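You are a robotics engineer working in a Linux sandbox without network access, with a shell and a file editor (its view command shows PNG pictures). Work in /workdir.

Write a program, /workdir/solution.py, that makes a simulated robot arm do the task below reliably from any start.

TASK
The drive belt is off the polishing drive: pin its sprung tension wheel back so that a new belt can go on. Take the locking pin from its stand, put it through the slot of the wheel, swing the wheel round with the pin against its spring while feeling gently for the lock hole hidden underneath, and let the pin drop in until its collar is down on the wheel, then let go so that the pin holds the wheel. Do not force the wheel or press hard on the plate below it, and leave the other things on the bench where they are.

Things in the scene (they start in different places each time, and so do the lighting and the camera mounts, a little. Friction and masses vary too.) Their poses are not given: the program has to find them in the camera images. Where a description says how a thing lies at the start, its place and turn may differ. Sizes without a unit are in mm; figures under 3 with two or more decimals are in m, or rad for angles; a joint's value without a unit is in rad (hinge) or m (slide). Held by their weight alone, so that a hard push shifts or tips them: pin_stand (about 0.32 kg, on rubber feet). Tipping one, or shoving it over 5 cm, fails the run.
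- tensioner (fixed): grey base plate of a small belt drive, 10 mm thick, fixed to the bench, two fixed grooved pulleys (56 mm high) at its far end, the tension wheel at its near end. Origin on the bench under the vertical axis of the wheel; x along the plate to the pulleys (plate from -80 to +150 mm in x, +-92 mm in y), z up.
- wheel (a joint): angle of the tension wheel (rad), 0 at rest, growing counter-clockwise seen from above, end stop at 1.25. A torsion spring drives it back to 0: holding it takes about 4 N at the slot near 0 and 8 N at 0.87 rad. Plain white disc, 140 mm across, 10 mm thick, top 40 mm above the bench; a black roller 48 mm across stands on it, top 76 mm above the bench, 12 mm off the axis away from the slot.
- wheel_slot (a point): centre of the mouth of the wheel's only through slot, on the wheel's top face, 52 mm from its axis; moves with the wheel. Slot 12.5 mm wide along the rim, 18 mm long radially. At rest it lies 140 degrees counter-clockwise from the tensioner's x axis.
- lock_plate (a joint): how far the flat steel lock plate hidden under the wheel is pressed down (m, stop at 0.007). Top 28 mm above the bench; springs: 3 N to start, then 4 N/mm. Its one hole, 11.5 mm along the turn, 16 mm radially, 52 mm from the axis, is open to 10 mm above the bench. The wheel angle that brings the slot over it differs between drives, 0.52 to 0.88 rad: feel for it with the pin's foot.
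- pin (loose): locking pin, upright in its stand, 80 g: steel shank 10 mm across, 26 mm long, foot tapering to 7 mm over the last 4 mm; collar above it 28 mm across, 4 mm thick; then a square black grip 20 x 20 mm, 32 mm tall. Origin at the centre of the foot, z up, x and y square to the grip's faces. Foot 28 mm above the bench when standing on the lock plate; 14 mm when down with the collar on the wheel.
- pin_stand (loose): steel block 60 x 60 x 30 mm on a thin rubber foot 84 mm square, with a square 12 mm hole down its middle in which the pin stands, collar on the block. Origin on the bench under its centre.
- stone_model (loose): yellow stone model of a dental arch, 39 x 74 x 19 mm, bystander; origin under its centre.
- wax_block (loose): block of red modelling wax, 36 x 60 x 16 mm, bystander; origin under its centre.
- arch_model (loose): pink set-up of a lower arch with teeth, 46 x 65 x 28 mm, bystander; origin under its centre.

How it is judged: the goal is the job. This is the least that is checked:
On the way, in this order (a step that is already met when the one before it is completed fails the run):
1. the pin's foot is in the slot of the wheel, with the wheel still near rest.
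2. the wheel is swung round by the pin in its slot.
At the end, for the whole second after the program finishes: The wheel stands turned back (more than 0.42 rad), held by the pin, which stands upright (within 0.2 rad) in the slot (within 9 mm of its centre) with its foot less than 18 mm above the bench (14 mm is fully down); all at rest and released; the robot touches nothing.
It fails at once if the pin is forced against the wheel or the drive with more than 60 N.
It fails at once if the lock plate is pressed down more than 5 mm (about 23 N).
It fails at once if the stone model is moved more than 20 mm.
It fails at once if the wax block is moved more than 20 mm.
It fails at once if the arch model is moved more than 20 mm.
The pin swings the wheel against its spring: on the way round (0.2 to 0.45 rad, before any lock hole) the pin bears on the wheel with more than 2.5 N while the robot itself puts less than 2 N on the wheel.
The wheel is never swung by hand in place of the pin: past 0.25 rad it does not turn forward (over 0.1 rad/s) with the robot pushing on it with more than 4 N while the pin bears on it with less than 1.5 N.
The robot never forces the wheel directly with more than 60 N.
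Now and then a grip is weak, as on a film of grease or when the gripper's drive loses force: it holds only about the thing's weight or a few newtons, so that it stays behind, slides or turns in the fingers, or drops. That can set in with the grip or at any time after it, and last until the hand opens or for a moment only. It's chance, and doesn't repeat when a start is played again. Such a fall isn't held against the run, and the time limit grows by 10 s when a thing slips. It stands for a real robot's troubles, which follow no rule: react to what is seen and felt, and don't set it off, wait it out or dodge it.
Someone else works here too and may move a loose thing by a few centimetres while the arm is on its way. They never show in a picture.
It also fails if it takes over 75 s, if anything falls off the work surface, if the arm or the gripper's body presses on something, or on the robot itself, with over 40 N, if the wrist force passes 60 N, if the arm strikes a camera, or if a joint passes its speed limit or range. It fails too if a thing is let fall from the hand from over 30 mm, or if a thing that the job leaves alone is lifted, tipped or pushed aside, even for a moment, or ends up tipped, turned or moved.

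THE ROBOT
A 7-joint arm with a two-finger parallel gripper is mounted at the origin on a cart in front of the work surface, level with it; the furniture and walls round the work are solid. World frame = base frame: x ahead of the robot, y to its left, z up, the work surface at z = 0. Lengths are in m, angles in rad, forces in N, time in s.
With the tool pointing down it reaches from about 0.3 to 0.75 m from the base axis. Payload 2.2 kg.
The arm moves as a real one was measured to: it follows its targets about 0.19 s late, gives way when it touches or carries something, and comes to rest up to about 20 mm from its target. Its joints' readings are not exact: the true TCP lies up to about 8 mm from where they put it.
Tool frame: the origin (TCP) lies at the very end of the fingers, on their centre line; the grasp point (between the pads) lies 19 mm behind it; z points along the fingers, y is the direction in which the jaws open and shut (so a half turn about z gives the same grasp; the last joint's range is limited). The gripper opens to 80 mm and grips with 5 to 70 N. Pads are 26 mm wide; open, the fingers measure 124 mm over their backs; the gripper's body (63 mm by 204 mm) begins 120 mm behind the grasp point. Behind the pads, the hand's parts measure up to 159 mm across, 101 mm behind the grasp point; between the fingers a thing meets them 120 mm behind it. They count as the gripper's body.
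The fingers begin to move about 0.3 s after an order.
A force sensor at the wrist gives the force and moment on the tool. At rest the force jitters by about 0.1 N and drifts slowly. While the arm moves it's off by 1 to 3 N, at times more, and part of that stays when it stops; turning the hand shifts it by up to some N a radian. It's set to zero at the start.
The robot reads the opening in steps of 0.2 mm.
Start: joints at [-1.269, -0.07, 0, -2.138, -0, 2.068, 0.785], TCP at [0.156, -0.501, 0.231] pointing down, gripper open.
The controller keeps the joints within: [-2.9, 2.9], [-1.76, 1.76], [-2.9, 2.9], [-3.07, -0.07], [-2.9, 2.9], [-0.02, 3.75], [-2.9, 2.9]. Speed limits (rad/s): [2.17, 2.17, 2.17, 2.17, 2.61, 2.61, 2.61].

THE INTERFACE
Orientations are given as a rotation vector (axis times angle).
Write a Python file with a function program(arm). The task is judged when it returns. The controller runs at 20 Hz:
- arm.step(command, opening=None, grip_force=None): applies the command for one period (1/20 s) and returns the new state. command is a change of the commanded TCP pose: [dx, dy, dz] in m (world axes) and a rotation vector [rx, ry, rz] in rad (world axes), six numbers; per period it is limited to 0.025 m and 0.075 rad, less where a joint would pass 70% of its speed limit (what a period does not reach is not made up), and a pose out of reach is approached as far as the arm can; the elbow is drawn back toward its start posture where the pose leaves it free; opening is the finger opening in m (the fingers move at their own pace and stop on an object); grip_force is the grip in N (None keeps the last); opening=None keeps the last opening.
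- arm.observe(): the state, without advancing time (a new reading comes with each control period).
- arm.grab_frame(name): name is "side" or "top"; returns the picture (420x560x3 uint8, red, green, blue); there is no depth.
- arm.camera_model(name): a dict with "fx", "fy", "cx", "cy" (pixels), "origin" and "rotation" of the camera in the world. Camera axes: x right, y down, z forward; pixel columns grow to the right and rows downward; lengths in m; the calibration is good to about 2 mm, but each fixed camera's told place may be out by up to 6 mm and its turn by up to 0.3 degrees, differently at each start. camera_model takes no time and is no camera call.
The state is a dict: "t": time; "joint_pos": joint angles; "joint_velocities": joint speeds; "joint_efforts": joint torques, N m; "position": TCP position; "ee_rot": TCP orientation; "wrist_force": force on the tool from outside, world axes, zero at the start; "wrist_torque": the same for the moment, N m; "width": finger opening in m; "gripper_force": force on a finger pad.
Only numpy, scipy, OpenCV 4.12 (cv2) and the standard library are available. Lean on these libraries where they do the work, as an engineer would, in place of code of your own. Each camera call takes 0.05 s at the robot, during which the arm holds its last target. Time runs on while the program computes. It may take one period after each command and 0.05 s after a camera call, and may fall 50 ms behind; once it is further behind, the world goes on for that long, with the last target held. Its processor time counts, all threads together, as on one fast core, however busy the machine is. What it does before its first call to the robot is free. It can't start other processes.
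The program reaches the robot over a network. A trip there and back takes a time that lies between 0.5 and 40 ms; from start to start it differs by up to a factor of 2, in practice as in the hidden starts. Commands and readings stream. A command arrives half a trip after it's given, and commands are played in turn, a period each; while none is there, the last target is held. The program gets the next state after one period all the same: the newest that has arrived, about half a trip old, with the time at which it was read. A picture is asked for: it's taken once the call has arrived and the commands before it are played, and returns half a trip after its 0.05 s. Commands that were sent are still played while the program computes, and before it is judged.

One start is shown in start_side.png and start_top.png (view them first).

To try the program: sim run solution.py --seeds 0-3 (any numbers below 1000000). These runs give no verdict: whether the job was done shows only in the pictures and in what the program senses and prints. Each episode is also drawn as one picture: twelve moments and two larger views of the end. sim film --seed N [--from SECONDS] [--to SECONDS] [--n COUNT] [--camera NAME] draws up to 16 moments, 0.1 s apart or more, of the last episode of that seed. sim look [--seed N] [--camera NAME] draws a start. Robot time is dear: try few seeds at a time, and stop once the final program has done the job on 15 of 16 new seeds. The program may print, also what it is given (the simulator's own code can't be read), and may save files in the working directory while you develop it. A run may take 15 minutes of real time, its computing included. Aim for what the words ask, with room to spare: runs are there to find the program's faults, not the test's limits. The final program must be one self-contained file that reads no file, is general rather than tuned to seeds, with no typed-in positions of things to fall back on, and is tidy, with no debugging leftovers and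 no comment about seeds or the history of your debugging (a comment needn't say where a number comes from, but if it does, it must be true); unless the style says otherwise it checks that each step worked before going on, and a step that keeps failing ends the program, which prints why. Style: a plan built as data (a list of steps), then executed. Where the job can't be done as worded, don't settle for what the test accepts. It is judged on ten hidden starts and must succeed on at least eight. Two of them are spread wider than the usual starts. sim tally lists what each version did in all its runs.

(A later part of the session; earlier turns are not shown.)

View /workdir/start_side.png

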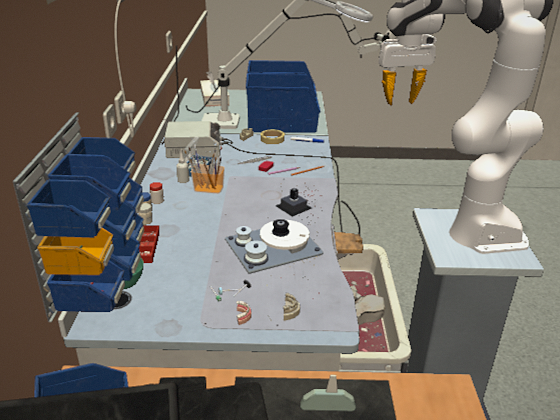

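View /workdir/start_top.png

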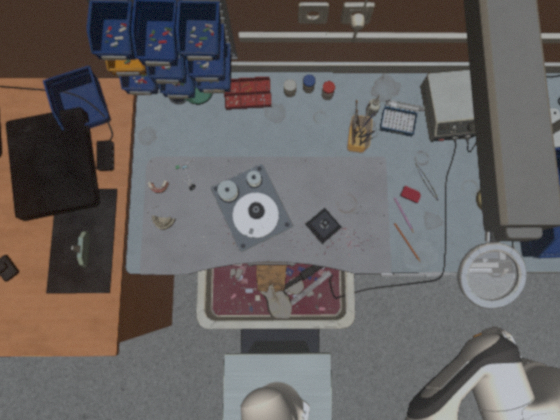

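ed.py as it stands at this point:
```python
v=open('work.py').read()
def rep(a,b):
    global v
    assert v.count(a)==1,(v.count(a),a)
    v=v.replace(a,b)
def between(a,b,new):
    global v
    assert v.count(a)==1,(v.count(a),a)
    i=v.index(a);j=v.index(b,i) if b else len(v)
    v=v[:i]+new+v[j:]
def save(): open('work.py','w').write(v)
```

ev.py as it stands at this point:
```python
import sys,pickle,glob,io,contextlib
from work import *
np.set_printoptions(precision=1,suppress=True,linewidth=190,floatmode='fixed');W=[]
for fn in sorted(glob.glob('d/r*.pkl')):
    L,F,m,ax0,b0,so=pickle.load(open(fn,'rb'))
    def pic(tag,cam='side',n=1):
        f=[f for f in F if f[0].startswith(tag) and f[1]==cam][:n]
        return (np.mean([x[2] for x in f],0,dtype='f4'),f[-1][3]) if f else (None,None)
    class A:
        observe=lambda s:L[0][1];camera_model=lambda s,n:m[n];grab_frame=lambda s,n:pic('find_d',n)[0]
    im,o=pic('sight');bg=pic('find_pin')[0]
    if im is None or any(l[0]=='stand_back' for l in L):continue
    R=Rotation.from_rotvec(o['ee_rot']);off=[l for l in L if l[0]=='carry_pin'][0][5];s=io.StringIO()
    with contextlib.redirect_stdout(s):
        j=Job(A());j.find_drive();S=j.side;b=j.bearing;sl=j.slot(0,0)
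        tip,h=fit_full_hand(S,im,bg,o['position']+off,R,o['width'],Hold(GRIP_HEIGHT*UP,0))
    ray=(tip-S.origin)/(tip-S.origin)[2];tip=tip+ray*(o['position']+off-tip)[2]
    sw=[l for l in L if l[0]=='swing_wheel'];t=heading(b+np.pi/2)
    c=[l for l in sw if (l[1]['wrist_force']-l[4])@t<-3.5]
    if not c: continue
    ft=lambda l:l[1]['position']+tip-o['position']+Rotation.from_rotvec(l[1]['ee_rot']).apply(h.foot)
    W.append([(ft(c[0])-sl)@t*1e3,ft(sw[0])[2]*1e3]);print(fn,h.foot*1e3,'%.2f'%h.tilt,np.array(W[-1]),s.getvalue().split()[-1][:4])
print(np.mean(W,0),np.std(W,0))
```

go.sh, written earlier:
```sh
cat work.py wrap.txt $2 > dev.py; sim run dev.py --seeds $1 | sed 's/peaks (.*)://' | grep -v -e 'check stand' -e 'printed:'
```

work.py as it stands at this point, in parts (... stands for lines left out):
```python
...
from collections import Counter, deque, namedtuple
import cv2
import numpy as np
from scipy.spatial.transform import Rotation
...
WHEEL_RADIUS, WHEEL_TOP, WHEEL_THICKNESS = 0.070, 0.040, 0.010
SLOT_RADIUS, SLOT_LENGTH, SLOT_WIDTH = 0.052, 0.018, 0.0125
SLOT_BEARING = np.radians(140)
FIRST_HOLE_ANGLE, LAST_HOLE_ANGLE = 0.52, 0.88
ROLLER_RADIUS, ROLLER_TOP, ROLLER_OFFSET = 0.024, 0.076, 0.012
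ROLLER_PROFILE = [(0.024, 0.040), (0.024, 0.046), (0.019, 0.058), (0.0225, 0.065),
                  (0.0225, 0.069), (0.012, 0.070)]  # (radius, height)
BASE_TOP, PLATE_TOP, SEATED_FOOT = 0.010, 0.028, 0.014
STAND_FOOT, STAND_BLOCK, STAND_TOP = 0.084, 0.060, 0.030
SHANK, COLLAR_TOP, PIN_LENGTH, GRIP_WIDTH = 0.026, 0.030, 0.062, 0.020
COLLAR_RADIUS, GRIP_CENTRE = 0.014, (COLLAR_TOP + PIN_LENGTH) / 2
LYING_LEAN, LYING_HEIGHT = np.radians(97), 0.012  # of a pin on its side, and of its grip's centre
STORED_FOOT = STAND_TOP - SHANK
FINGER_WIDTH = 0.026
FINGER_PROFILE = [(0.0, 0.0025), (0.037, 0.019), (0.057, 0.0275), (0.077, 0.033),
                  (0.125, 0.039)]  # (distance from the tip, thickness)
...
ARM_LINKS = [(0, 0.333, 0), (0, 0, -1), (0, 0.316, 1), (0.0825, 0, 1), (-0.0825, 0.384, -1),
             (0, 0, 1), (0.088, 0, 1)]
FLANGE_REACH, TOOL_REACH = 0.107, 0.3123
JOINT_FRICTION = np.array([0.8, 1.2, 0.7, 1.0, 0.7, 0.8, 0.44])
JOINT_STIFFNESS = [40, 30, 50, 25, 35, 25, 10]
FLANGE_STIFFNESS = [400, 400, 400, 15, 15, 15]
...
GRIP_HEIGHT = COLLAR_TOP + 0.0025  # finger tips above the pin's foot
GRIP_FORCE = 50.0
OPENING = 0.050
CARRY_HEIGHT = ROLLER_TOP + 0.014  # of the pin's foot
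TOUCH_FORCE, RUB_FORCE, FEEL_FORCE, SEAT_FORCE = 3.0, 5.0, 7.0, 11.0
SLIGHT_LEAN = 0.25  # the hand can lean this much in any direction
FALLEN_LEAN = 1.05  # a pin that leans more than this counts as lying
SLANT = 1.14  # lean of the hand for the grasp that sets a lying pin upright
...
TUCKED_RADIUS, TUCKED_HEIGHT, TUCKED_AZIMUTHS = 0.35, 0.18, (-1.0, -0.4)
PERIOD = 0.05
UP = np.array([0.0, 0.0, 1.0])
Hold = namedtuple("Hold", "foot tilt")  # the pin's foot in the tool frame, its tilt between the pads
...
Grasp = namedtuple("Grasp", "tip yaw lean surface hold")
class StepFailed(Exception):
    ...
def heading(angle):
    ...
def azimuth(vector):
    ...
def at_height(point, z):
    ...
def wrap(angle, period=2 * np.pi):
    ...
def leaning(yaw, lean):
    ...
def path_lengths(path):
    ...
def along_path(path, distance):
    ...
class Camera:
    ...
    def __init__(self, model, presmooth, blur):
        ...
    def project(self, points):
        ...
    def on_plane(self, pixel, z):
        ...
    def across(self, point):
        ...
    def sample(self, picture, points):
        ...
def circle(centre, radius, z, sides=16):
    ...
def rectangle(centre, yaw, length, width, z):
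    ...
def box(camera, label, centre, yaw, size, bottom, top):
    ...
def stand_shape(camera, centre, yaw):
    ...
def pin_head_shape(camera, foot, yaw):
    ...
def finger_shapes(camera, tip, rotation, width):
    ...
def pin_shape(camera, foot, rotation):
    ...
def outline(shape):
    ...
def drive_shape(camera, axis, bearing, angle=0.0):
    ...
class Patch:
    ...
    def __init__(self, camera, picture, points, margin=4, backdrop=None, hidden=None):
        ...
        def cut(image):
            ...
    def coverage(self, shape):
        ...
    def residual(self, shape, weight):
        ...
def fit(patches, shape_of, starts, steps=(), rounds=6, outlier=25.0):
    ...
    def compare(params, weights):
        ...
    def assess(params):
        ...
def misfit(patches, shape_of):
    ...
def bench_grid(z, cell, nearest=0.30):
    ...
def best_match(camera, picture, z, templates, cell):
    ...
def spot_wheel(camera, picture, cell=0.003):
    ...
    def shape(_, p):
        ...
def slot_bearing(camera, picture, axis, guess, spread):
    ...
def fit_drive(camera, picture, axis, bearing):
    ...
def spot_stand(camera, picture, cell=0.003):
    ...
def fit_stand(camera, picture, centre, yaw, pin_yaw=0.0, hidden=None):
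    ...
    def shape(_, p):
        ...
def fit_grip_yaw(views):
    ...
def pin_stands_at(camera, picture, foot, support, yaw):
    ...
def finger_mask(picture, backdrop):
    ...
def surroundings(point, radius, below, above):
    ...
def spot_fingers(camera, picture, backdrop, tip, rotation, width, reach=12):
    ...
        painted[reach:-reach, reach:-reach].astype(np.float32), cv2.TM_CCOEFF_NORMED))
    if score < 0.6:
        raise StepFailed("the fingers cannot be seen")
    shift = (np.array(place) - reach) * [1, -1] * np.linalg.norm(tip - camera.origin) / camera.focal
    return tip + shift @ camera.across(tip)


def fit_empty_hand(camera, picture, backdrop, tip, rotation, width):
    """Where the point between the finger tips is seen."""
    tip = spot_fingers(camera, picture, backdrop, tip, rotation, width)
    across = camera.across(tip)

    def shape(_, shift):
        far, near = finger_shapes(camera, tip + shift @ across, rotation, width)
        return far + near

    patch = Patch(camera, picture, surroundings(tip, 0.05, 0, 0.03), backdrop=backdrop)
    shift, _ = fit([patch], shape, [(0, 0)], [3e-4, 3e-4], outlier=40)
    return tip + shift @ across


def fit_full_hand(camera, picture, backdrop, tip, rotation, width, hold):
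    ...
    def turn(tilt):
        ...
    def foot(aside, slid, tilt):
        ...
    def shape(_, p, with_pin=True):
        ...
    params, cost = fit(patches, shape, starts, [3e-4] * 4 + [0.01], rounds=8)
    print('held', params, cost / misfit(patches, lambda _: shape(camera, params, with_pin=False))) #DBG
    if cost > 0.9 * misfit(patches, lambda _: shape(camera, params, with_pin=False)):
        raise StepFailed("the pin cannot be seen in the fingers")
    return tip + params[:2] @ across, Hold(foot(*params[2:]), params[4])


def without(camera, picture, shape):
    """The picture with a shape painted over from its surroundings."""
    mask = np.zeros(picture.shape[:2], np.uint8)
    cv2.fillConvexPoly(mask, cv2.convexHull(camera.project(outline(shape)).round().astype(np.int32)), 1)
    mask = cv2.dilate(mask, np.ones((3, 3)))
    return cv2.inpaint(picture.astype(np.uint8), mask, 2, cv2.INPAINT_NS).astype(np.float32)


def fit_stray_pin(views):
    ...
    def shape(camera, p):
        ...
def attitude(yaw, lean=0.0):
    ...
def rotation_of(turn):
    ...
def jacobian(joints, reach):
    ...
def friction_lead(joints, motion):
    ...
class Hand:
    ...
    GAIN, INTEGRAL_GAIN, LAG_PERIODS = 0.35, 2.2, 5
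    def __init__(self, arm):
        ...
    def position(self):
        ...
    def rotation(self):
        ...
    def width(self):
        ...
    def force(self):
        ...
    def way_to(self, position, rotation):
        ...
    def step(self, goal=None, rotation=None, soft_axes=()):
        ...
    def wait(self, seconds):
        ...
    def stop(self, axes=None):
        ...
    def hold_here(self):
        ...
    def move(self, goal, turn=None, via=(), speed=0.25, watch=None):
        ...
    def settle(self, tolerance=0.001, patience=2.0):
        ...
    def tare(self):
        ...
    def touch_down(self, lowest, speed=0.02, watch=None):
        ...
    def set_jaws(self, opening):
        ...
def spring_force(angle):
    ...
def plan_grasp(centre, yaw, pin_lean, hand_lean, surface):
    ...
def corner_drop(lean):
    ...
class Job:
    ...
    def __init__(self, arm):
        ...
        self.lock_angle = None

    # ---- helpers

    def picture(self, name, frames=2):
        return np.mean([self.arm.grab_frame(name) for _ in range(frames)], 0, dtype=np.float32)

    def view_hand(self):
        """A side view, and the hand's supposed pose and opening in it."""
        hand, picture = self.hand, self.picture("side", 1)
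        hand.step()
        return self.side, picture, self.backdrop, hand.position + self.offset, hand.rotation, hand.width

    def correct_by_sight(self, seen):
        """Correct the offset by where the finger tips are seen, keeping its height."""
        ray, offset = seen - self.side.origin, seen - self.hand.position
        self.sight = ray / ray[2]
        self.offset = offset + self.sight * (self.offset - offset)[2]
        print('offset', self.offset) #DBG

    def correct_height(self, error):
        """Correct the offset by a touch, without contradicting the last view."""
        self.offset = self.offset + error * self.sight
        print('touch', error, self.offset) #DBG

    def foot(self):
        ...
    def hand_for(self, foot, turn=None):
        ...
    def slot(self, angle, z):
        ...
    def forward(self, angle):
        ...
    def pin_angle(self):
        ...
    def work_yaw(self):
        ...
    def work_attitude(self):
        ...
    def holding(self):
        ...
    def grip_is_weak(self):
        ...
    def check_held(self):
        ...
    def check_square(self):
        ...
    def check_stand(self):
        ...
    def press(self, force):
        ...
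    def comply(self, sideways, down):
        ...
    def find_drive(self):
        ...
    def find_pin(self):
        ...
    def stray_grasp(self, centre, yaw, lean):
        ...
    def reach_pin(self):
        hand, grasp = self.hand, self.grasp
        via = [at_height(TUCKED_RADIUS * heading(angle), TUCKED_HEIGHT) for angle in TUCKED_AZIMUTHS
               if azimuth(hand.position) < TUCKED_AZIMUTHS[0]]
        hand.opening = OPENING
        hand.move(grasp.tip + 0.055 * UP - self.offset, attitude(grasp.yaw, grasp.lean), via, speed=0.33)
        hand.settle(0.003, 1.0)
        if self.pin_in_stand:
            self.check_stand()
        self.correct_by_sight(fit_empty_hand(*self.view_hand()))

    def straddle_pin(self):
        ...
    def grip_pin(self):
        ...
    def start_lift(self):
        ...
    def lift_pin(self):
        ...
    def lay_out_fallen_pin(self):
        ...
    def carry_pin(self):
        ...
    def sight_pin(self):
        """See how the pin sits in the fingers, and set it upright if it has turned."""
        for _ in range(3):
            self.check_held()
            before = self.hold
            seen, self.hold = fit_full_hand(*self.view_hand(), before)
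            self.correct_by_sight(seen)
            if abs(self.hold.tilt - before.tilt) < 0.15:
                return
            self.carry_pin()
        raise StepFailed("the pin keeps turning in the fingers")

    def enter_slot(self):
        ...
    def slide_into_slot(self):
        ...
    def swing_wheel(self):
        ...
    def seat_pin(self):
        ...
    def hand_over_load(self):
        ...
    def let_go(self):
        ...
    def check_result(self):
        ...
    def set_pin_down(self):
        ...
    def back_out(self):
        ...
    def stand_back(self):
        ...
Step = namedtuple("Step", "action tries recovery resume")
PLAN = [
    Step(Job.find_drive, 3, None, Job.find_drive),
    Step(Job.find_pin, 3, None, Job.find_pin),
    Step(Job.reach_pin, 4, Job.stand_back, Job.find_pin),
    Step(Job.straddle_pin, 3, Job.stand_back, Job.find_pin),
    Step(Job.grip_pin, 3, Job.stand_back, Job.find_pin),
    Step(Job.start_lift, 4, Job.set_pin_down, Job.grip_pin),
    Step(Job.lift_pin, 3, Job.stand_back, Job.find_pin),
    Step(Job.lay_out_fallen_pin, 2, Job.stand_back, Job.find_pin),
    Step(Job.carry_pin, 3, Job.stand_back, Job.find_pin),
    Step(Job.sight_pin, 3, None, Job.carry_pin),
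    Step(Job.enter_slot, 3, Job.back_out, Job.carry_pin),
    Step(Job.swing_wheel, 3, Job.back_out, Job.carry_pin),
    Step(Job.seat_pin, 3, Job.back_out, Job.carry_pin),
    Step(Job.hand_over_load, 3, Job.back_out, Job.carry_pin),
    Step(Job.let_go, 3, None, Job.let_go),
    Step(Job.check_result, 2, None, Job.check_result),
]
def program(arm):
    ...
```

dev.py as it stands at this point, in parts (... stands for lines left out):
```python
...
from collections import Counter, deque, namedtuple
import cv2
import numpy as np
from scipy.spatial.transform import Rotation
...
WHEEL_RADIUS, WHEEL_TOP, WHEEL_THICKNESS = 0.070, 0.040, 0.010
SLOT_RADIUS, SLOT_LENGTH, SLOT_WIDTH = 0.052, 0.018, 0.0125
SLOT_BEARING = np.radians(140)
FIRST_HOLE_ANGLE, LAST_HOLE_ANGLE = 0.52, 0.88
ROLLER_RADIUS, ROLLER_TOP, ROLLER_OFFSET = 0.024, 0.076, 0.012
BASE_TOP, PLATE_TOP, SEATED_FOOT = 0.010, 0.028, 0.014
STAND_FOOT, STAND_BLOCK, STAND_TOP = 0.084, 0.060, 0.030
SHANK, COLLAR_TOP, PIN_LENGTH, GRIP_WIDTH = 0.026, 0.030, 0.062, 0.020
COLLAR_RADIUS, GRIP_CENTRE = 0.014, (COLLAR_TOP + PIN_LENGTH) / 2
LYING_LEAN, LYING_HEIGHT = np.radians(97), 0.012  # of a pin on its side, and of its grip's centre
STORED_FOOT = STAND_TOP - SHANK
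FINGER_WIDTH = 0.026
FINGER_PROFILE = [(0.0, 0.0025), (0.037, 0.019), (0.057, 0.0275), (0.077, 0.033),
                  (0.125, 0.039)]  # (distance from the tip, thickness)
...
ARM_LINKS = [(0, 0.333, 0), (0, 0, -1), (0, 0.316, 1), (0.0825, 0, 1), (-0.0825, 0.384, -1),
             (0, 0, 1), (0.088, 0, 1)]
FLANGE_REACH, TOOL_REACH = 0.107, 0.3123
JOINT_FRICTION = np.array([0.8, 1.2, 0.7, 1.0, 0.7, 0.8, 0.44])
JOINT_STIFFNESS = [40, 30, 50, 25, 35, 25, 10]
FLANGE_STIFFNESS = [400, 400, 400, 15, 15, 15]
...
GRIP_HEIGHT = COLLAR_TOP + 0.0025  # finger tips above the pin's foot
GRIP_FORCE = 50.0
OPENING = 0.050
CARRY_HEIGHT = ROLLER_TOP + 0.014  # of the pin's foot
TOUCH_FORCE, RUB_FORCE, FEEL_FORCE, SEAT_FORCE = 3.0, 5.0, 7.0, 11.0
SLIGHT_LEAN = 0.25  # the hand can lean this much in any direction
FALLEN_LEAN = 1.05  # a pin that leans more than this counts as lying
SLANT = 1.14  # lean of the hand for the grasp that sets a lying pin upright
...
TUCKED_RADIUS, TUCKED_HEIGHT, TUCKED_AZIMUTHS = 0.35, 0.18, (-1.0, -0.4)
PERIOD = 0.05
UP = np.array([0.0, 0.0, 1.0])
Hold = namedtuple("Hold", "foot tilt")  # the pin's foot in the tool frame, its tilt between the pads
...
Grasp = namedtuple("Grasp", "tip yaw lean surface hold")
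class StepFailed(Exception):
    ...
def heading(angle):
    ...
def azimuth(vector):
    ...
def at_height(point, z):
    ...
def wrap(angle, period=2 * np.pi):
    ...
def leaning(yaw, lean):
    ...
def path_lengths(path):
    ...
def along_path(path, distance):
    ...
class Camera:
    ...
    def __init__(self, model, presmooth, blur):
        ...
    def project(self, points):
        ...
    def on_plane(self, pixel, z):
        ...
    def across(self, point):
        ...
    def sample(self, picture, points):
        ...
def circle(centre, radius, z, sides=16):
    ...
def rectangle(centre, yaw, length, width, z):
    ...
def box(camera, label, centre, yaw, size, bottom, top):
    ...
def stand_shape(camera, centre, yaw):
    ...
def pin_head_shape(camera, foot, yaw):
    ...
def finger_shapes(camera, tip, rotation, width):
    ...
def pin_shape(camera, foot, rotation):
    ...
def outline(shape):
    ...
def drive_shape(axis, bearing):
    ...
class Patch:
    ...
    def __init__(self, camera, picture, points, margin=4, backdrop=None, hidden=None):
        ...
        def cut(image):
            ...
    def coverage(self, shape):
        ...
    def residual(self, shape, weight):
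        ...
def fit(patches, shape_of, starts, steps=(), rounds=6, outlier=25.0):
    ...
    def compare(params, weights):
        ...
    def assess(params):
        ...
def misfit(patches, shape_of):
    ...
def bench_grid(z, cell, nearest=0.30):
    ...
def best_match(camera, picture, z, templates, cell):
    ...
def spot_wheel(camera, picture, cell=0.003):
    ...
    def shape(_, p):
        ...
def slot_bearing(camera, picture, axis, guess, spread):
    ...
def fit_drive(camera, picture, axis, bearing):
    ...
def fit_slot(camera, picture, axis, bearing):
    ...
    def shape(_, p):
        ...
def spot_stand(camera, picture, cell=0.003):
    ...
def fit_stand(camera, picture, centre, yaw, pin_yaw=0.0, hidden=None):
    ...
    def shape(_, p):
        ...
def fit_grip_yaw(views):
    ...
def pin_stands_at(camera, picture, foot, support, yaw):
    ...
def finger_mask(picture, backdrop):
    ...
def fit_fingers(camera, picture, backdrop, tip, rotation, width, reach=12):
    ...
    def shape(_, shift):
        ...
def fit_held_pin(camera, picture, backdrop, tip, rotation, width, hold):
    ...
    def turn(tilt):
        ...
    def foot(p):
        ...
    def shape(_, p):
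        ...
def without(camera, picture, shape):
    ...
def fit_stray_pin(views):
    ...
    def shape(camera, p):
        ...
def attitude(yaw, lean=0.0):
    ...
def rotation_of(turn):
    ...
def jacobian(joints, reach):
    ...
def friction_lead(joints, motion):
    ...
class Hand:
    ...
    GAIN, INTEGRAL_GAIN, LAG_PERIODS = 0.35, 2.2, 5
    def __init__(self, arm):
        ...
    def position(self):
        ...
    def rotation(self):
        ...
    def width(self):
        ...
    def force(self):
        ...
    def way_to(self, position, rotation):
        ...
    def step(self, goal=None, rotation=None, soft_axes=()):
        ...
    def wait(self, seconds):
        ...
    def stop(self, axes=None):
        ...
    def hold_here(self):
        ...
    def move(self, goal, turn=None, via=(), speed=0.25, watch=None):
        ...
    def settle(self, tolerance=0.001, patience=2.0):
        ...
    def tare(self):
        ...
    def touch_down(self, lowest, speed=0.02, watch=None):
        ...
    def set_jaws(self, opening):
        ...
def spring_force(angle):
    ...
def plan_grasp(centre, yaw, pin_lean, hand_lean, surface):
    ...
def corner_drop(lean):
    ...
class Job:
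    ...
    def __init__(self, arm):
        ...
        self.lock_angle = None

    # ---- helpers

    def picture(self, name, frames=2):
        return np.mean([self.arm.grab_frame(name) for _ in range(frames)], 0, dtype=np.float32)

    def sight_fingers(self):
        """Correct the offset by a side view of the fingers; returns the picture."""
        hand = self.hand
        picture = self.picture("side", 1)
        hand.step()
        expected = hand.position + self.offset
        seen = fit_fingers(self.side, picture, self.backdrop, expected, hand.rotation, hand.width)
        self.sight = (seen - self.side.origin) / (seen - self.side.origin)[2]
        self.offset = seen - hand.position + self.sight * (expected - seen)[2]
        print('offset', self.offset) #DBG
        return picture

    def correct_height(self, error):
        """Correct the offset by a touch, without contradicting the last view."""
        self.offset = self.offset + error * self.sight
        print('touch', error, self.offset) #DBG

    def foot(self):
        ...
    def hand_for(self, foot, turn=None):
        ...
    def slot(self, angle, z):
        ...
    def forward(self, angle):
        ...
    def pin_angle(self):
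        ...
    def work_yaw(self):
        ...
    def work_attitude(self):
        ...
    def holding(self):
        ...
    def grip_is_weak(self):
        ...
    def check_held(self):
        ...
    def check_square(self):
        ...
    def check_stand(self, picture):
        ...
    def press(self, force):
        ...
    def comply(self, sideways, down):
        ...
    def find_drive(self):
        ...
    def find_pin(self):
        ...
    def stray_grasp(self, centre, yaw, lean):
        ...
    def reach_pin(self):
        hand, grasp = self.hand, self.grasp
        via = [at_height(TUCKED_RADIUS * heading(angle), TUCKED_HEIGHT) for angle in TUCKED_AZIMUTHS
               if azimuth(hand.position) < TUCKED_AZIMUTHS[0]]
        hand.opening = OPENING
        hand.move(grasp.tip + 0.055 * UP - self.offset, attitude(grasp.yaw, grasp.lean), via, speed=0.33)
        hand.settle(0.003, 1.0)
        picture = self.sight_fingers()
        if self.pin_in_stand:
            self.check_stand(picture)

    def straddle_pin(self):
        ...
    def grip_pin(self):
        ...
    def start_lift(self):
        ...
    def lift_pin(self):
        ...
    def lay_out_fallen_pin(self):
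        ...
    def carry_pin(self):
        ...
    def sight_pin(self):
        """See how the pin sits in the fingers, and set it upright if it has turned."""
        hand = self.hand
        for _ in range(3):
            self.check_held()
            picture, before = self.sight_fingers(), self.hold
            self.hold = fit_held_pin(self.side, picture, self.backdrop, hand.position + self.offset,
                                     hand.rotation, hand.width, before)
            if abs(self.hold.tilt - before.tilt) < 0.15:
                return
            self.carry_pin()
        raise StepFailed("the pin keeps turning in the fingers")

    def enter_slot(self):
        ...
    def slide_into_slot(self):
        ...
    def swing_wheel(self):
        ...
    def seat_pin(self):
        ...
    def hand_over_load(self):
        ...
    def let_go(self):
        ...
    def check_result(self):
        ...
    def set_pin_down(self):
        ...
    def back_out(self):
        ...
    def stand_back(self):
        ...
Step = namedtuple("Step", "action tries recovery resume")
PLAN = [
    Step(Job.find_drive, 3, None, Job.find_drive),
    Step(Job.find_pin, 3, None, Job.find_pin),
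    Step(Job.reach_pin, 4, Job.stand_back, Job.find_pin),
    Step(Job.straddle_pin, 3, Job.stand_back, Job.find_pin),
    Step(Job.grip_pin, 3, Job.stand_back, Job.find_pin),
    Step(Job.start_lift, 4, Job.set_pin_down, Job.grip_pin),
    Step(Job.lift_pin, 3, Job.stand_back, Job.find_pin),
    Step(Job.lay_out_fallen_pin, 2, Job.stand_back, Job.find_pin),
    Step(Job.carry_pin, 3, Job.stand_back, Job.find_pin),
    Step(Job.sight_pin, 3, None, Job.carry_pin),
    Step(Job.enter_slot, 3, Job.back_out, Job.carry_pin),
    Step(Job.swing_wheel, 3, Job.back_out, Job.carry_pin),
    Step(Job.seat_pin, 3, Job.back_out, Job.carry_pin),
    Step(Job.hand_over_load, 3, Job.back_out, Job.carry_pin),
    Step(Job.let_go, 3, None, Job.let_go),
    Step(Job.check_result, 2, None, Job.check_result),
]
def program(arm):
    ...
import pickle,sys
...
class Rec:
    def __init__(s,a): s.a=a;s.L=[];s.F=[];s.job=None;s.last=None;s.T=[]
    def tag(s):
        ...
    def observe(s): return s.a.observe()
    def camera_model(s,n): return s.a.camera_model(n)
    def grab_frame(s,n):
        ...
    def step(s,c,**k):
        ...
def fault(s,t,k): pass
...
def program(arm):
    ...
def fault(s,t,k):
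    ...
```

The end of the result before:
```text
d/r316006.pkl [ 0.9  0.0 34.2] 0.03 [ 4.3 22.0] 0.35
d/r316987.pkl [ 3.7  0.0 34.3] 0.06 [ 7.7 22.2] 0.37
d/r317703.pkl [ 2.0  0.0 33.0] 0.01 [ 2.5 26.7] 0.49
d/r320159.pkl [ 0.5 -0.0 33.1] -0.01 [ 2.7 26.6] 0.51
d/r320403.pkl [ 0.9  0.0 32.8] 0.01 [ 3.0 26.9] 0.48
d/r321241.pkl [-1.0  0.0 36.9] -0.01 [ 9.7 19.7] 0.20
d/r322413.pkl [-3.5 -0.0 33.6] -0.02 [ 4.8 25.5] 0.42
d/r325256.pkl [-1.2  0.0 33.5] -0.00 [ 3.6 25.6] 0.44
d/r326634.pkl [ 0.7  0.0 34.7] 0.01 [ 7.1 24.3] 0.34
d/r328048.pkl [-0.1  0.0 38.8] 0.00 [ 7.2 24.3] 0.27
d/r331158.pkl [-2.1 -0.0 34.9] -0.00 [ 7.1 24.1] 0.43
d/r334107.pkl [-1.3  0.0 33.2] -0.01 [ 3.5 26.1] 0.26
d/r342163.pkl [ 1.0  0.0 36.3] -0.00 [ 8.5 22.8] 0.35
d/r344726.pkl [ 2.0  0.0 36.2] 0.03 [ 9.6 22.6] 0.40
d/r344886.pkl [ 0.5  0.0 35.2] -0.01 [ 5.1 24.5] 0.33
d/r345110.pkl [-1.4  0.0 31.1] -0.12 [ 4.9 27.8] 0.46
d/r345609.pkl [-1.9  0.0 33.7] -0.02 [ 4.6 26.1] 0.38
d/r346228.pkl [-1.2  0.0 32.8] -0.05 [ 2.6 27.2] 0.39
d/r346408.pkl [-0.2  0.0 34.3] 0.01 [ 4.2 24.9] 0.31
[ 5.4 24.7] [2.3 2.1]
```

```bash
cd /workdir; cp work.py work_v2.py; python3 - <<'E'
from ed import *
between("def fit_empty_hand","def without",'''def fit_fingers(camera, picture, backdrop, tip, rotation, width):
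    """Where the point between the finger tips is seen."""
    tip = spot_fingers(camera, picture, backdrop, tip, rotation, width)
    across = camera.across(tip)

    def shape(_, shift):
        far, near = finger_shapes(camera, tip + shift @ across, rotation, width)
        return far + near

    # Only the orange counts, lest a pin in the fingers be taken for part of them.
    orange = cv2.dilate(finger_mask(picture, backdrop).astype(np.uint8), np.ones((3, 3)))
    picture = np.where(orange[..., None] > 0, picture, backdrop)
    patch = Patch(camera, picture, surroundings(tip, 0.05, 0, 0.03), backdrop=backdrop)
    shift, _ = fit([patch], shape, [(0, 0)], [3e-4, 3e-4], outlier=40)
    return tip + shift @ across


def fit_held_pin(camera, picture, backdrop, tip, rotation, width, hold):
    """How the pin sits in the fingers now, if it last sat as in `hold`."""
    far, near = finger_shapes(camera, tip, rotation, width)

    def turn(tilt):
        return Rotation.from_euler("xy", [np.pi, tilt])

    def foot(aside, slid, tilt):
        return hold.foot + [aside, 0, slid] + SHANK * (turn(hold.tilt).apply(UP) - turn(tilt).apply(UP))

    def shape(_, p):
        return far + pin_shape(camera, tip + rotation.apply(foot(*p)), rotation * turn(p[2])) + near

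    patches = [Patch(camera, picture, surroundings(tip, 0.025, 0.055, 0.01), backdrop=backdrop)]
    slack = np.linalg.norm(hold.foot) - COLLAR_TOP - corner_drop(hold.tilt)
    starts = [(aside, slid - slack, hold.tilt + tilt) for aside in np.arange(-0.0075, 0.008, 0.0025)
              for slid in np.arange(0, 0.026, 0.003) for tilt in (-0.3, 0, 0.3)]
    params, cost = fit(patches, shape, starts, [3e-4, 3e-4, 0.01], rounds=8)
    print('held', params, cost / misfit(patches, lambda _: far + near)) #DBG
    if cost > 0.9 * misfit(patches, lambda _: far + near):
        raise StepFailed("the pin cannot be seen in the fingers")
    return Hold(foot(*params), params[2])


''')
rep("fit_empty_hand(*","fit_fingers(*")
rep('''            before = self.hold
            seen, self.hold = fit_full_hand(*self.view_hand(), before)
            self.correct_by_sight(seen)
''','''            before = self.hold
            picture = self.sight_fingers()
            self.hold = fit_held_pin(self.side, picture, self.backdrop, hand.position + self.offset,
                                     hand.rotation, hand.width, before)
''')
rep('''if it has turned."""
''','''if it has turned."""
        hand = self.hand
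''')
rep("self.correct_by_sight(fit_fingers(*self.view_hand()))","self.sight_fingers()")
between("    def view_hand","    def correct_height",'''    def sight_fingers(self):
        """Correct the offset, but for its height, by a side view of the fingers; returns the view."""
        hand, picture = self.hand, self.picture("side", 1)
        hand.step()
        expected = hand.position + self.offset
        seen = fit_fingers(self.side, picture, self.backdrop, expected, hand.rotation, hand.width)
        self.sight = (seen - self.side.origin) / (seen - self.side.origin)[2]
        self.offset = seen - hand.position + self.sight * (expected - seen)[2]
        print('offset', self.offset) #DBG
        return picture

''')
save()
E
sed -i "s/tip,h=fit_full_hand.*/tip=fit_fingers(S,im,bg,o['position']+off,R,o['width']);h=fit_held_pin(S,im,bg,tip,R,o['width'],Hold(GRIP_HEIGHT*UP,0))/" ev.py; time OMP_NUM_THREADS=1 python3 ev.py
cat > ov2.py <<'E'
import sys;sys.argv=sys.argv[:1]
src=open('ov.py').read();exec(src[:src.index('for n,k')])
for n,k in (('344726',1),('344726',2),('326519',0),('345092',0),('328048',0),('321241',0)):
    L,F,m,ax,b,so=pickle.load(open('d/r%s.pkl'%n,'rb'));S=Camera(m['side'],.7,.6);S.origin=so
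    t,_,im,o=[f for f in F if f[0].startswith('sight')][k];l=[l for l in L if l[1]['t']<o['t']][-1];im=im.astype('f4')
    bg=[f for f in F if f[0]=='find_pin' and f[1]=='side'][-1][2].astype('f4');R=Rotation.from_rotvec(o['ee_rot'])
    tip=fit_fingers(S,im,bg,o['position']+l[5],R,o['width']);h=fit_held_pin(S,im,bg,tip,R,o['width'],Hold(l[6],-.55 if abs(l[6][0])>.01 else 0))
    A.append(draw(im,S,tip-.01*UP,sum(finger_shapes(S,tip,R,o['width']),[])+pin_shape(S,tip+R.apply(h.foot),R*Rotation.from_euler('xy',[np.pi,h.tilt]))[:2]))
cv2.imwrite('t.png',np.vstack([np.hstack(A[:3]),np.hstack(A[3:])])[...,::-1])
E
python3 ov2.py
```

View /workdir/t.png

```text
d/r316006.pkl [ 0.7  0.0 32.6] 0.02 [ 2.9 23.6] 0.26
d/r316987.pkl [ 3.9  0.0 31.4] 0.07 [ 3.0 25.1] 0.17
d/r317703.pkl [ 1.8 -0.0 31.4] 0.01 [ 1.5 28.4] 0.38
d/r320159.pkl [ 0.1  0.0 31.9] -0.00 [ 2.2 27.8] 0.38
d/r320403.pkl [ 1.0  0.0 32.0] 0.03 [ 1.6 27.7] 0.32
d/r321241.pkl [-0.9  0.0 32.1] -0.00 [ 3.4 24.5] 0.26
d/r322413.pkl [-2.8  0.0 30.7] -0.01 [ 1.5 28.4] 0.46
d/r325256.pkl [-1.4  0.0 31.4] 0.00 [ 2.2 27.7] 0.31
d/r326634.pkl [ 1.1  0.0 30.4] 0.01 [ 3.2 28.6] 0.31
d/r328048.pkl [ 0.2  0.0 33.4] 0.00 [ 0.6 29.7] 0.27
d/r331158.pkl [-1.9  0.0 30.8] 0.00 [ 2.6 28.2] 0.41
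d/r334107.pkl [-0.9  0.0 30.6] -0.02 [ 0.9 28.7] 0.22
d/r342163.pkl [ 0.7  0.0 31.9] -0.03 [ 2.6 27.3] 0.34
d/r344726.pkl [ 2.1  0.0 31.3] 0.01 [ 2.4 27.5] 0.23
d/r344886.pkl [ 0.4  0.0 32.4] 0.00 [ 0.7 27.3] 0.23
d/r345110.pkl [-0.3  0.0 32.6] 0.03 [ 3.3 26.4] 0.22
d/r345609.pkl [-1.9  0.0 30.6] -0.01 [ 2.1 29.2] 0.30
d/r346228.pkl [-1.5  0.0 31.0] -0.04 [ 1.9 28.9] 0.32
d/r346408.pkl [ 0.1  0.0 30.5] 0.01 [ 0.0 28.7] 0.28
[ 2.0 27.6] [0.9 1.6]
held [0.00217593 0.00780777 0.09590298] 0.2923063744840308
held [-0.00321106  0.00603705  0.08929921] 0.3119802286271231
held [-0.0023046  -0.00152822 -0.54403373] 0.49347766118216885
held [ 0.00224263 -0.00416428 -0.45218736] 0.5088692158170841
held [9.54509057e-05 8.82436517e-04 2.30536672e-03] 0.2750543550678217
held [-0.00089113 -0.00042771 -0.00150511] 0.27203091689006886

real	0m28.711s
user	0m28.130s
sys	0m0.319s
```

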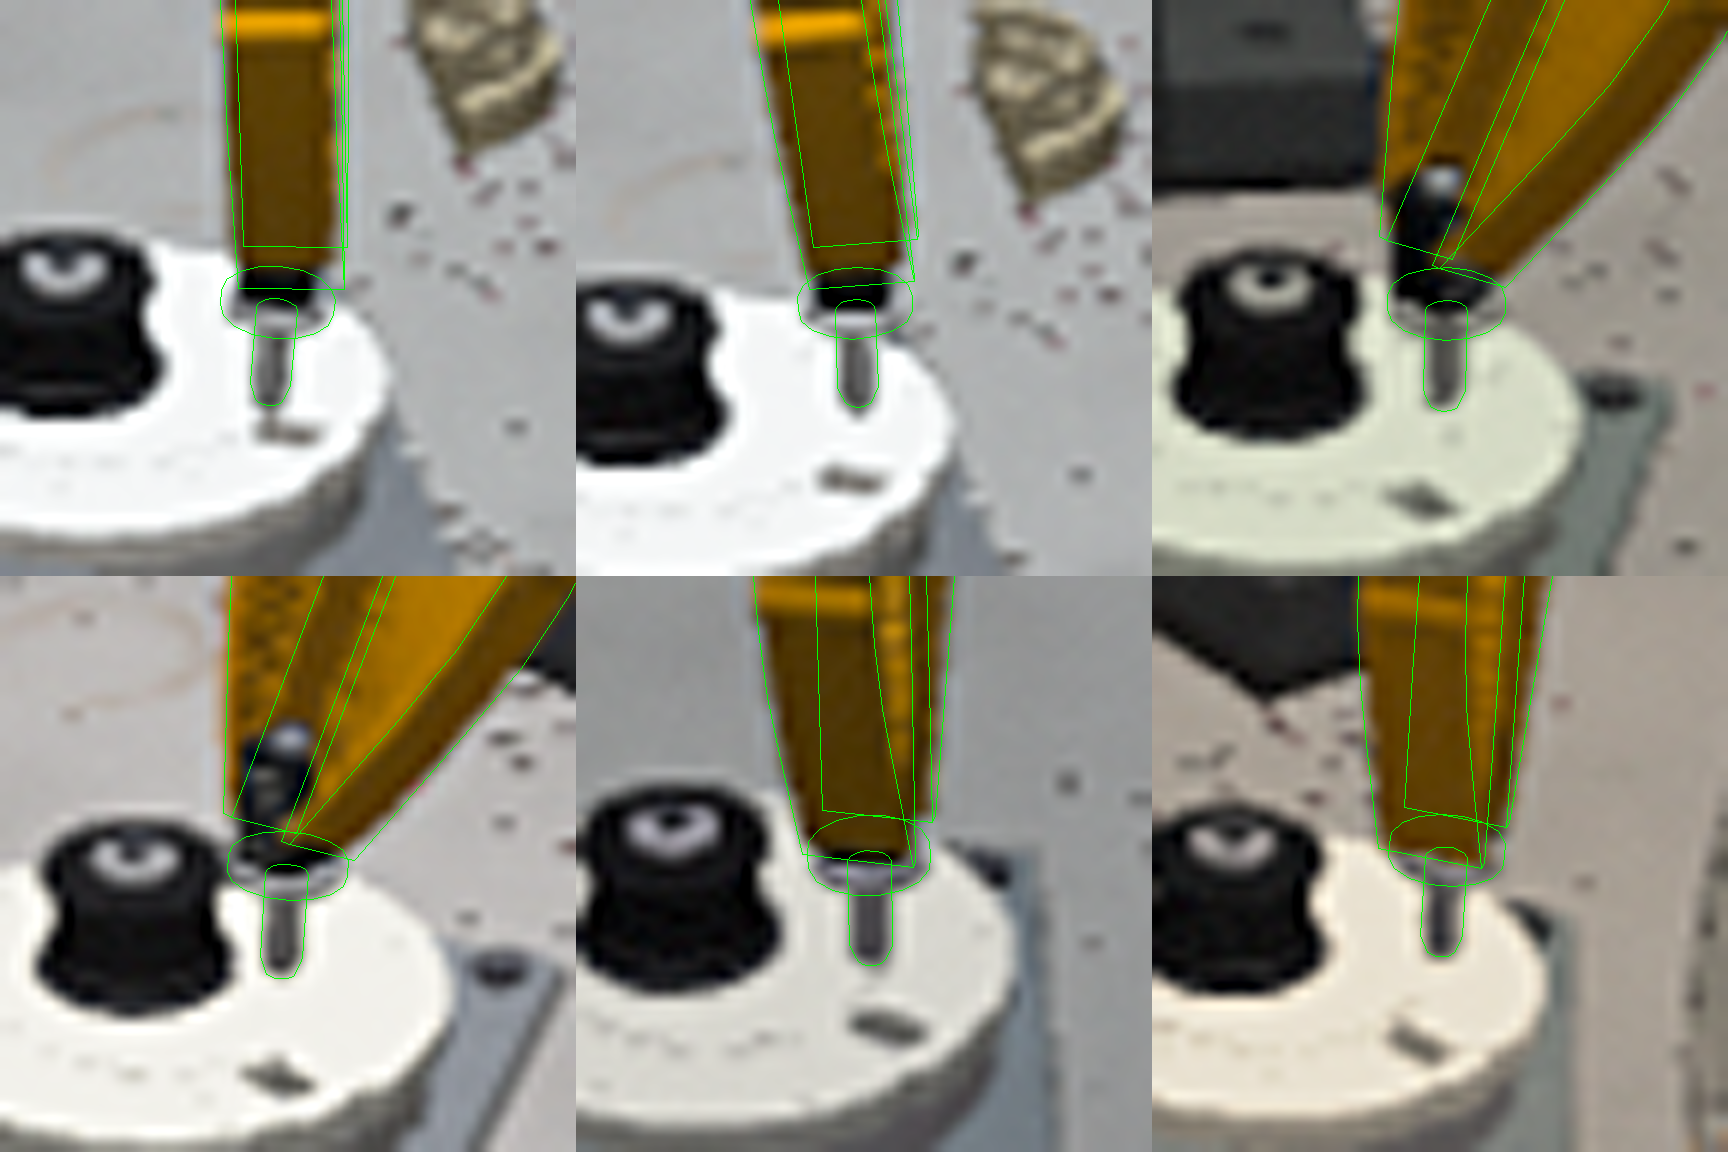

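```bash
cd /workdir; cat > f_left.txt <<'E'
def fault(s,t,k):
    if t=='swing_wheel' and s.n==40 and not hasattr(s,'on'): s.on=True
    if t=='carry_pin' and hasattr(s,'on'): s.on=False
    if getattr(s,'on',0): k['opening']=.045
E
cat > f_weak.txt <<'E'
def fault(s,t,k):
    if t=='swing_wheel' and s.n==20 and not hasattr(s,'on'): s.on=True
    if k['opening'] and hasattr(s,'on'): s.on=False
    if getattr(s,'on',0): k['grip_force']=5
E
F='grep -v -e stands -e drawn -e drive -e offset'; sh go.sh 22 f_drop.txt | $F; sh go.sh 23-24 f_left.txt | $F;  sh go.sh 25-26 f_weak.txt | $F
```

```text
seed 22: ran (65.62 s, 1.87 s of it while the program computed)
   {'wrist_N': 13.06, 'joint_speed': 0.7}
    stand [0.4848 0.3735 0.    ] [0.4851 0.371  0.    ] -0.8125441438086196
    touch -0.0006375229413891487 [-0.0038 -0.0046 -0.0006]
    grip 0.01776 49.99983698129654 [ 0.767  -1.0098  0.2192]
    carry_pin failed: the pin is not in the fingers
    stand [0.4848 0.3734 0.    ] [0.4849 0.3712 0.    ] -0.0917885901308928
    stray [0.52  0.166 0.018] [0.5196 0.1687 0.0142 4.5267 1.8651] 0.12228578382579884
    touch 0.002637170149588643 [-0.0033  0.0037  0.002 ]
    grip 0.01776 49.9996143579483 [-0.1128  0.2616  0.5012]
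    touch 0.004631780909130301 [-0.0038 -0.0046  0.004 ]
    grip 0.017316 48.86889947927557 [ 0.378  -0.0815  0.0634]
    held [ 0.0014  0.0067 -0.339 ] 0.1967458596352323
    held [-0.0003 -0.0024 -0.3973] 0.2360434209598358
    probe [0.0018 0.0007 0.0443] [-0.976  -0.3815  3.3746]
    touch -0.004327160994485733 [-0.0013 -0.008  -0.005 ]
    slid in [-0.0012  0.0027  0.0276]
    depth 0.012240627942825197
    seated 0.7374860756256272 0.6953288745858419 [ 0.5849 -0.0047  0.0155] [-0.5758  1.8311  2.4831]
    result [ 0.0056 -0.0022]
    The wheel is pinned back at 0.70 rad.
    log 347664 reach_pin@1.1 straddle_pin@6.4 grip_pin@10.8 start_lift@11.6 lift_pin@12.1 carry_pin@13.3 stand_back@14.8 reach_pin@17.6 straddle_pin@20.4 grip_pin@24.9 start_lift@25.7 lift_pin@26.2 lay_out_fallen_pin@27.6 straddle_pin@38.3 grip_pin@41.8 start_lift@42.6 lift_pin@43.1 carry_pin@45.9 sight_pin@50.4 enter_slot@52.5 swing_wheel@56.2 seat_pin@60.3 hand_over_load@60.9 let_go@62.0
    grip min 0.0 width 7.1..32.0 Fz swing 7.8
1 run
seed 23: ran (58.93 s, 2.89 s of it while the program computed)
   {'wrist_N': 9.58, 'joint_speed': 0.65}
    stand [0.5936 0.3753 0.    ] [0.5904 0.3756 0.    ] -1.5038045673270737
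    touch -0.0012742589918213199 [-0.0035 -0.0007 -0.0013]
    grip 0.01776 49.98962044715881 [-0.2931 -0.2199  0.2544]
    held [ 0.0023 -0.0005 -0.0134] 0.23648673435007941
    probe [-0.0003 -0.0006  0.0262] [-1.7527 -0.9834  4.3925]
    swing_wheel failed: the pin is askew (jaws at 23 mm)
    sight_pin failed: the pin is not in the fingers
    carry_pin failed: the pin is not in the fingers
    stand [0.5935 0.3753 0.    ] [0.5903 0.3757 0.    ] -0.05387046905690762
    stray [0.464 0.138 0.058] [0.4611 0.1415 0.0636 2.3519 0.6807] 0.21304305288988853
    touch 0.00666371817665052 [0.     0.0064 0.0054]
    grip 0.018204 50.35094966646284 [-0.7718  2.8     1.3972]
    held [ 0.0026 -0.0042  0.6117] 0.804397743212014
    held [-0.0064  0.033   1.162 ] 0.5522087035010984
    held [-0.0015  0.0172  1.1197] 0.6930140430612065
    probe [0.0001 0.0001 0.0046] [ 0.3292 -0.3365  4.2694]
    swing_wheel failed: the wheel is not coming round with the pin
    held [ 0.0085 -0.0286  0.8693] 0.9704595375477296
    sight_pin failed: the pin cannot be seen in the fingers
    held [ 0.0083 -0.0287  0.8559] 0.9703633349210499
    sight_pin failed: the pin cannot be seen in the fingers
    Giving up after 3 tries.
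    log 329542 reach_pin@1.1 straddle_pin@6.7 grip_pin@10.8 start_lift@11.7 lift_pin@12.2 carry_pin@13.3 sight_pin@16.6 enter_slot@16.9 swing_wheel@19.8 back_out@22.2 carry_pin@28.0 stand_back@29.0 reach_pin@32.2 straddle_pin@34.7 grip_pin@39.0 start_lift@39.9 lift_pin@40.4 carry_pin@41.5 sight_pin@43.2 enter_slot@47.1 swing_wheel@51.4 back_out@52.8 carry_pin@55.7 sight_pin@56.7 carry_pin@57.0 sight_pin@57.4
    grip min 0.0 width 0.4..45.1 Fz swing 8.6
seed 24: ran (67.42 s, 3.43 s of it while the program computed)
   {'wrist_N': 9.74, 'joint_speed': 0.7}
    stand [0.4794 0.4104 0.    ] [0.4805 0.4127 0.    ] -1.3933946537867021
    touch -0.0009298459116489112 [-0.0083  0.0112 -0.0009]
    grip 0.01776 49.99398171901703 [-0.1583  0.4114  0.1384]
    held [ 0.0027 -0.0011 -0.0022] 0.2048707981904067
    probe [0.     0.0002 0.0273] [-1.2848 -0.275   3.6802]
    swing_wheel failed: the pin is askew (jaws at 23 mm)
    sight_pin failed: the pin is not in the fingers
    carry_pin failed: the pin is not in the fingers
    stand [0.4793 0.4104 0.    ] [0.4805 0.4128 0.    ] -0.09563635750048594
    stray [ 0.572 -0.018  0.066] [ 0.5706 -0.0166  0.0706  4.5997  0.3766] 0.2169584512180277
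    touch 0.0010320946797322053 [-0.0053  0.0122  0.0001]
    grip 0.018204 50.36686039477445 [-0.6956  4.2133  3.5575]
    held [-0.0074  0.0218  0.0312] 0.4364835389342753
    probe [0.0004 0.     0.0161] [-0.6911  0.1128  4.0743]
    swing_wheel failed: the wheel is not coming round with the pin
    held [-0.0023  0.0047  0.2518] 0.5808884419802242
    held [-0.0038  0.003   0.5237] 0.6014297250476529
    held [0.0012 0.0104 0.7074] 0.5158031138973537
    sight_pin failed: the pin keeps turning in the fingers
    held [0.0067 0.001  0.4309] 0.5746948094872356
    held [-0.0004 -0.0346  0.7476] 0.6824882861760253
    held [-0.0057  0.03    1.1053] 0.5569615990901216
    sight_pin failed: the pin keeps turning in the fingers
    Giving up after 3 tries.
    log 344726 reach_pin@1.2 straddle_pin@6.7 grip_pin@10.4 start_lift@11.2 lift_pin@11.8 carry_pin@12.9 sight_pin@17.0 enter_slot@17.2 swing_wheel@19.9 back_out@22.3 carry_pin@27.7 stand_back@28.8 reach_pin@32.0 straddle_pin@34.7 grip_pin@39.4 start_lift@40.3 lift_pin@40.8 carry_pin@41.8 sight_pin@43.4 enter_slot@43.6 swing_wheel@47.7 back_out@49.3 carry_pin@51.9 sight_pin@53.0 carry_pin@58.6 sight_pin@59.8
    grip min 0.0 width 0.4..45.1 Fz swing 7.9
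2 run
seed 25: ran (75.44 s, 2.23 s of it while the program computed)
   {'wrist_N': 12.68, 'joint_speed': 0.64}
    stand [0.5644 0.2582 0.    ] [0.5661 0.2596 0.    ] -0.15019162319503865
    touch -0.0007855524820605322 [-0.01    0.0021 -0.0008]
    grip 0.01776 49.96361821889877 [ 0.0414 -0.1916 -0.4123]
    held [-0.0012 -0.0023  0.0066] 0.3674665488907171
    probe [ 0.0008 -0.0001  0.0291] [-0.4296 -0.3951  3.4378]
    swing_wheel failed: the pin is askew (jaws at 23 mm)
    carry_pin failed: the pin is not in the fingers
    stand [0.5641 0.2587 0.    ] [0.566  0.2597 0.    ] -0.09961074253582991
    stray [0.496 0.078 0.018] [0.4983 0.0791 0.0113 3.9734 1.7528] 0.10962137193786346
    touch 8.829200447897645e-05 [-0.0087  0.003  -0.0007]
    grip 0.01776 49.993814527988434 [ 0.0642 -0.1435  0.2371]
    touch 0.005134124133062794 [-0.01    0.0021  0.0043]
    grip 0.01776 48.85923688416369 [ 0.0387 -0.1661 -0.0064]
    held [ 0.0013  0.0008 -0.4382] 0.2589524555158854
    probe [0.0018 0.0005 0.043 ] [-0.6135  0.3153  3.9254]
    touch -0.0029526332902202537 [-0.0069 -0.0005 -0.0037]
    slid in [0.0017 0.0046 0.0283]
    depth 0.012271980336793983
    seated 0.919589813090834 0.8720780118352423 [0.5676 0.0006 0.015 ] [-0.8101  1.5594  3.6453]
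    result [ 0.0029 -0.002 ]
    The wheel is pinned back at 0.87 rad.
    log 327863 reach_pin@1.4 straddle_pin@6.8 grip_pin@11.7 start_lift@12.6 lift_pin@13.1 carry_pin@14.2 sight_pin@17.1 enter_slot@17.4 swing_wheel@20.2 back_out@21.9 carry_pin@25.8 stand_back@25.9 reach_pin@29.1 straddle_pin@31.2 grip_pin@34.1 start_lift@35.0 lift_pin@35.5 lay_out_fallen_pin@37.0 straddle_pin@47.6 grip_pin@51.2 start_lift@52.0 lift_pin@52.5 carry_pin@55.3 sight_pin@60.0 enter_slot@60.2 swing_wheel@63.7 seat_pin@69.5 hand_over_load@70.5 let_go@71.8
    grip min 0.0 width 0.4..23.1 Fz swing 7.9
seed 26: ran (40.48 s, 1.51 s of it while the program computed)
   {'wrist_N': 12.78, 'joint_speed': 0.57}
    stand [ 0.5592 -0.1745  0.    ] [ 0.5605 -0.1744  0.    ] -0.08292343924902856
    touch -0.0006574722466672414 [-0.0058  0.0087 -0.0007]
    grip 0.01776 49.95824307203293 [-0.1241 -0.5474  0.1705]
    held [-0.0018 -0.002   0.0022] 0.31194815433610423
    probe [0.001  0.0003 0.029 ] [-0.0139  0.0167  3.8415]
    swing_wheel failed: the pin is askew (jaws at 23 mm)
    held [0.0008 0.0009 0.1775] 0.314525736084176
    held [0.0003 0.0009 0.19  ] 0.332102218925515
    probe [-0.0006 -0.0008  0.0274] [-1.2245 -1.1055  3.4825]
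    depth 0.012465042093704297
    seated 0.6717699055987603 0.6319225638051038 [0.5936 0.0692 0.0142] [0.6621 1.7239 2.4914]
    result [ 0.0049 -0.0012]
    The wheel is pinned back at 0.63 rad.
    log 323746 reach_pin@1.1 straddle_pin@5.0 grip_pin@10.2 start_lift@11.0 lift_pin@11.5 carry_pin@12.6 sight_pin@15.6 enter_slot@15.9 swing_wheel@19.1 back_out@20.9 carry_pin@24.5 sight_pin@26.0 enter_slot@28.1 swing_wheel@30.9 seat_pin@34.8 hand_over_load@35.7 let_go@36.9
    grip min 5.0 width 17.8..23.3 Fz swing 8.0
2 run
```

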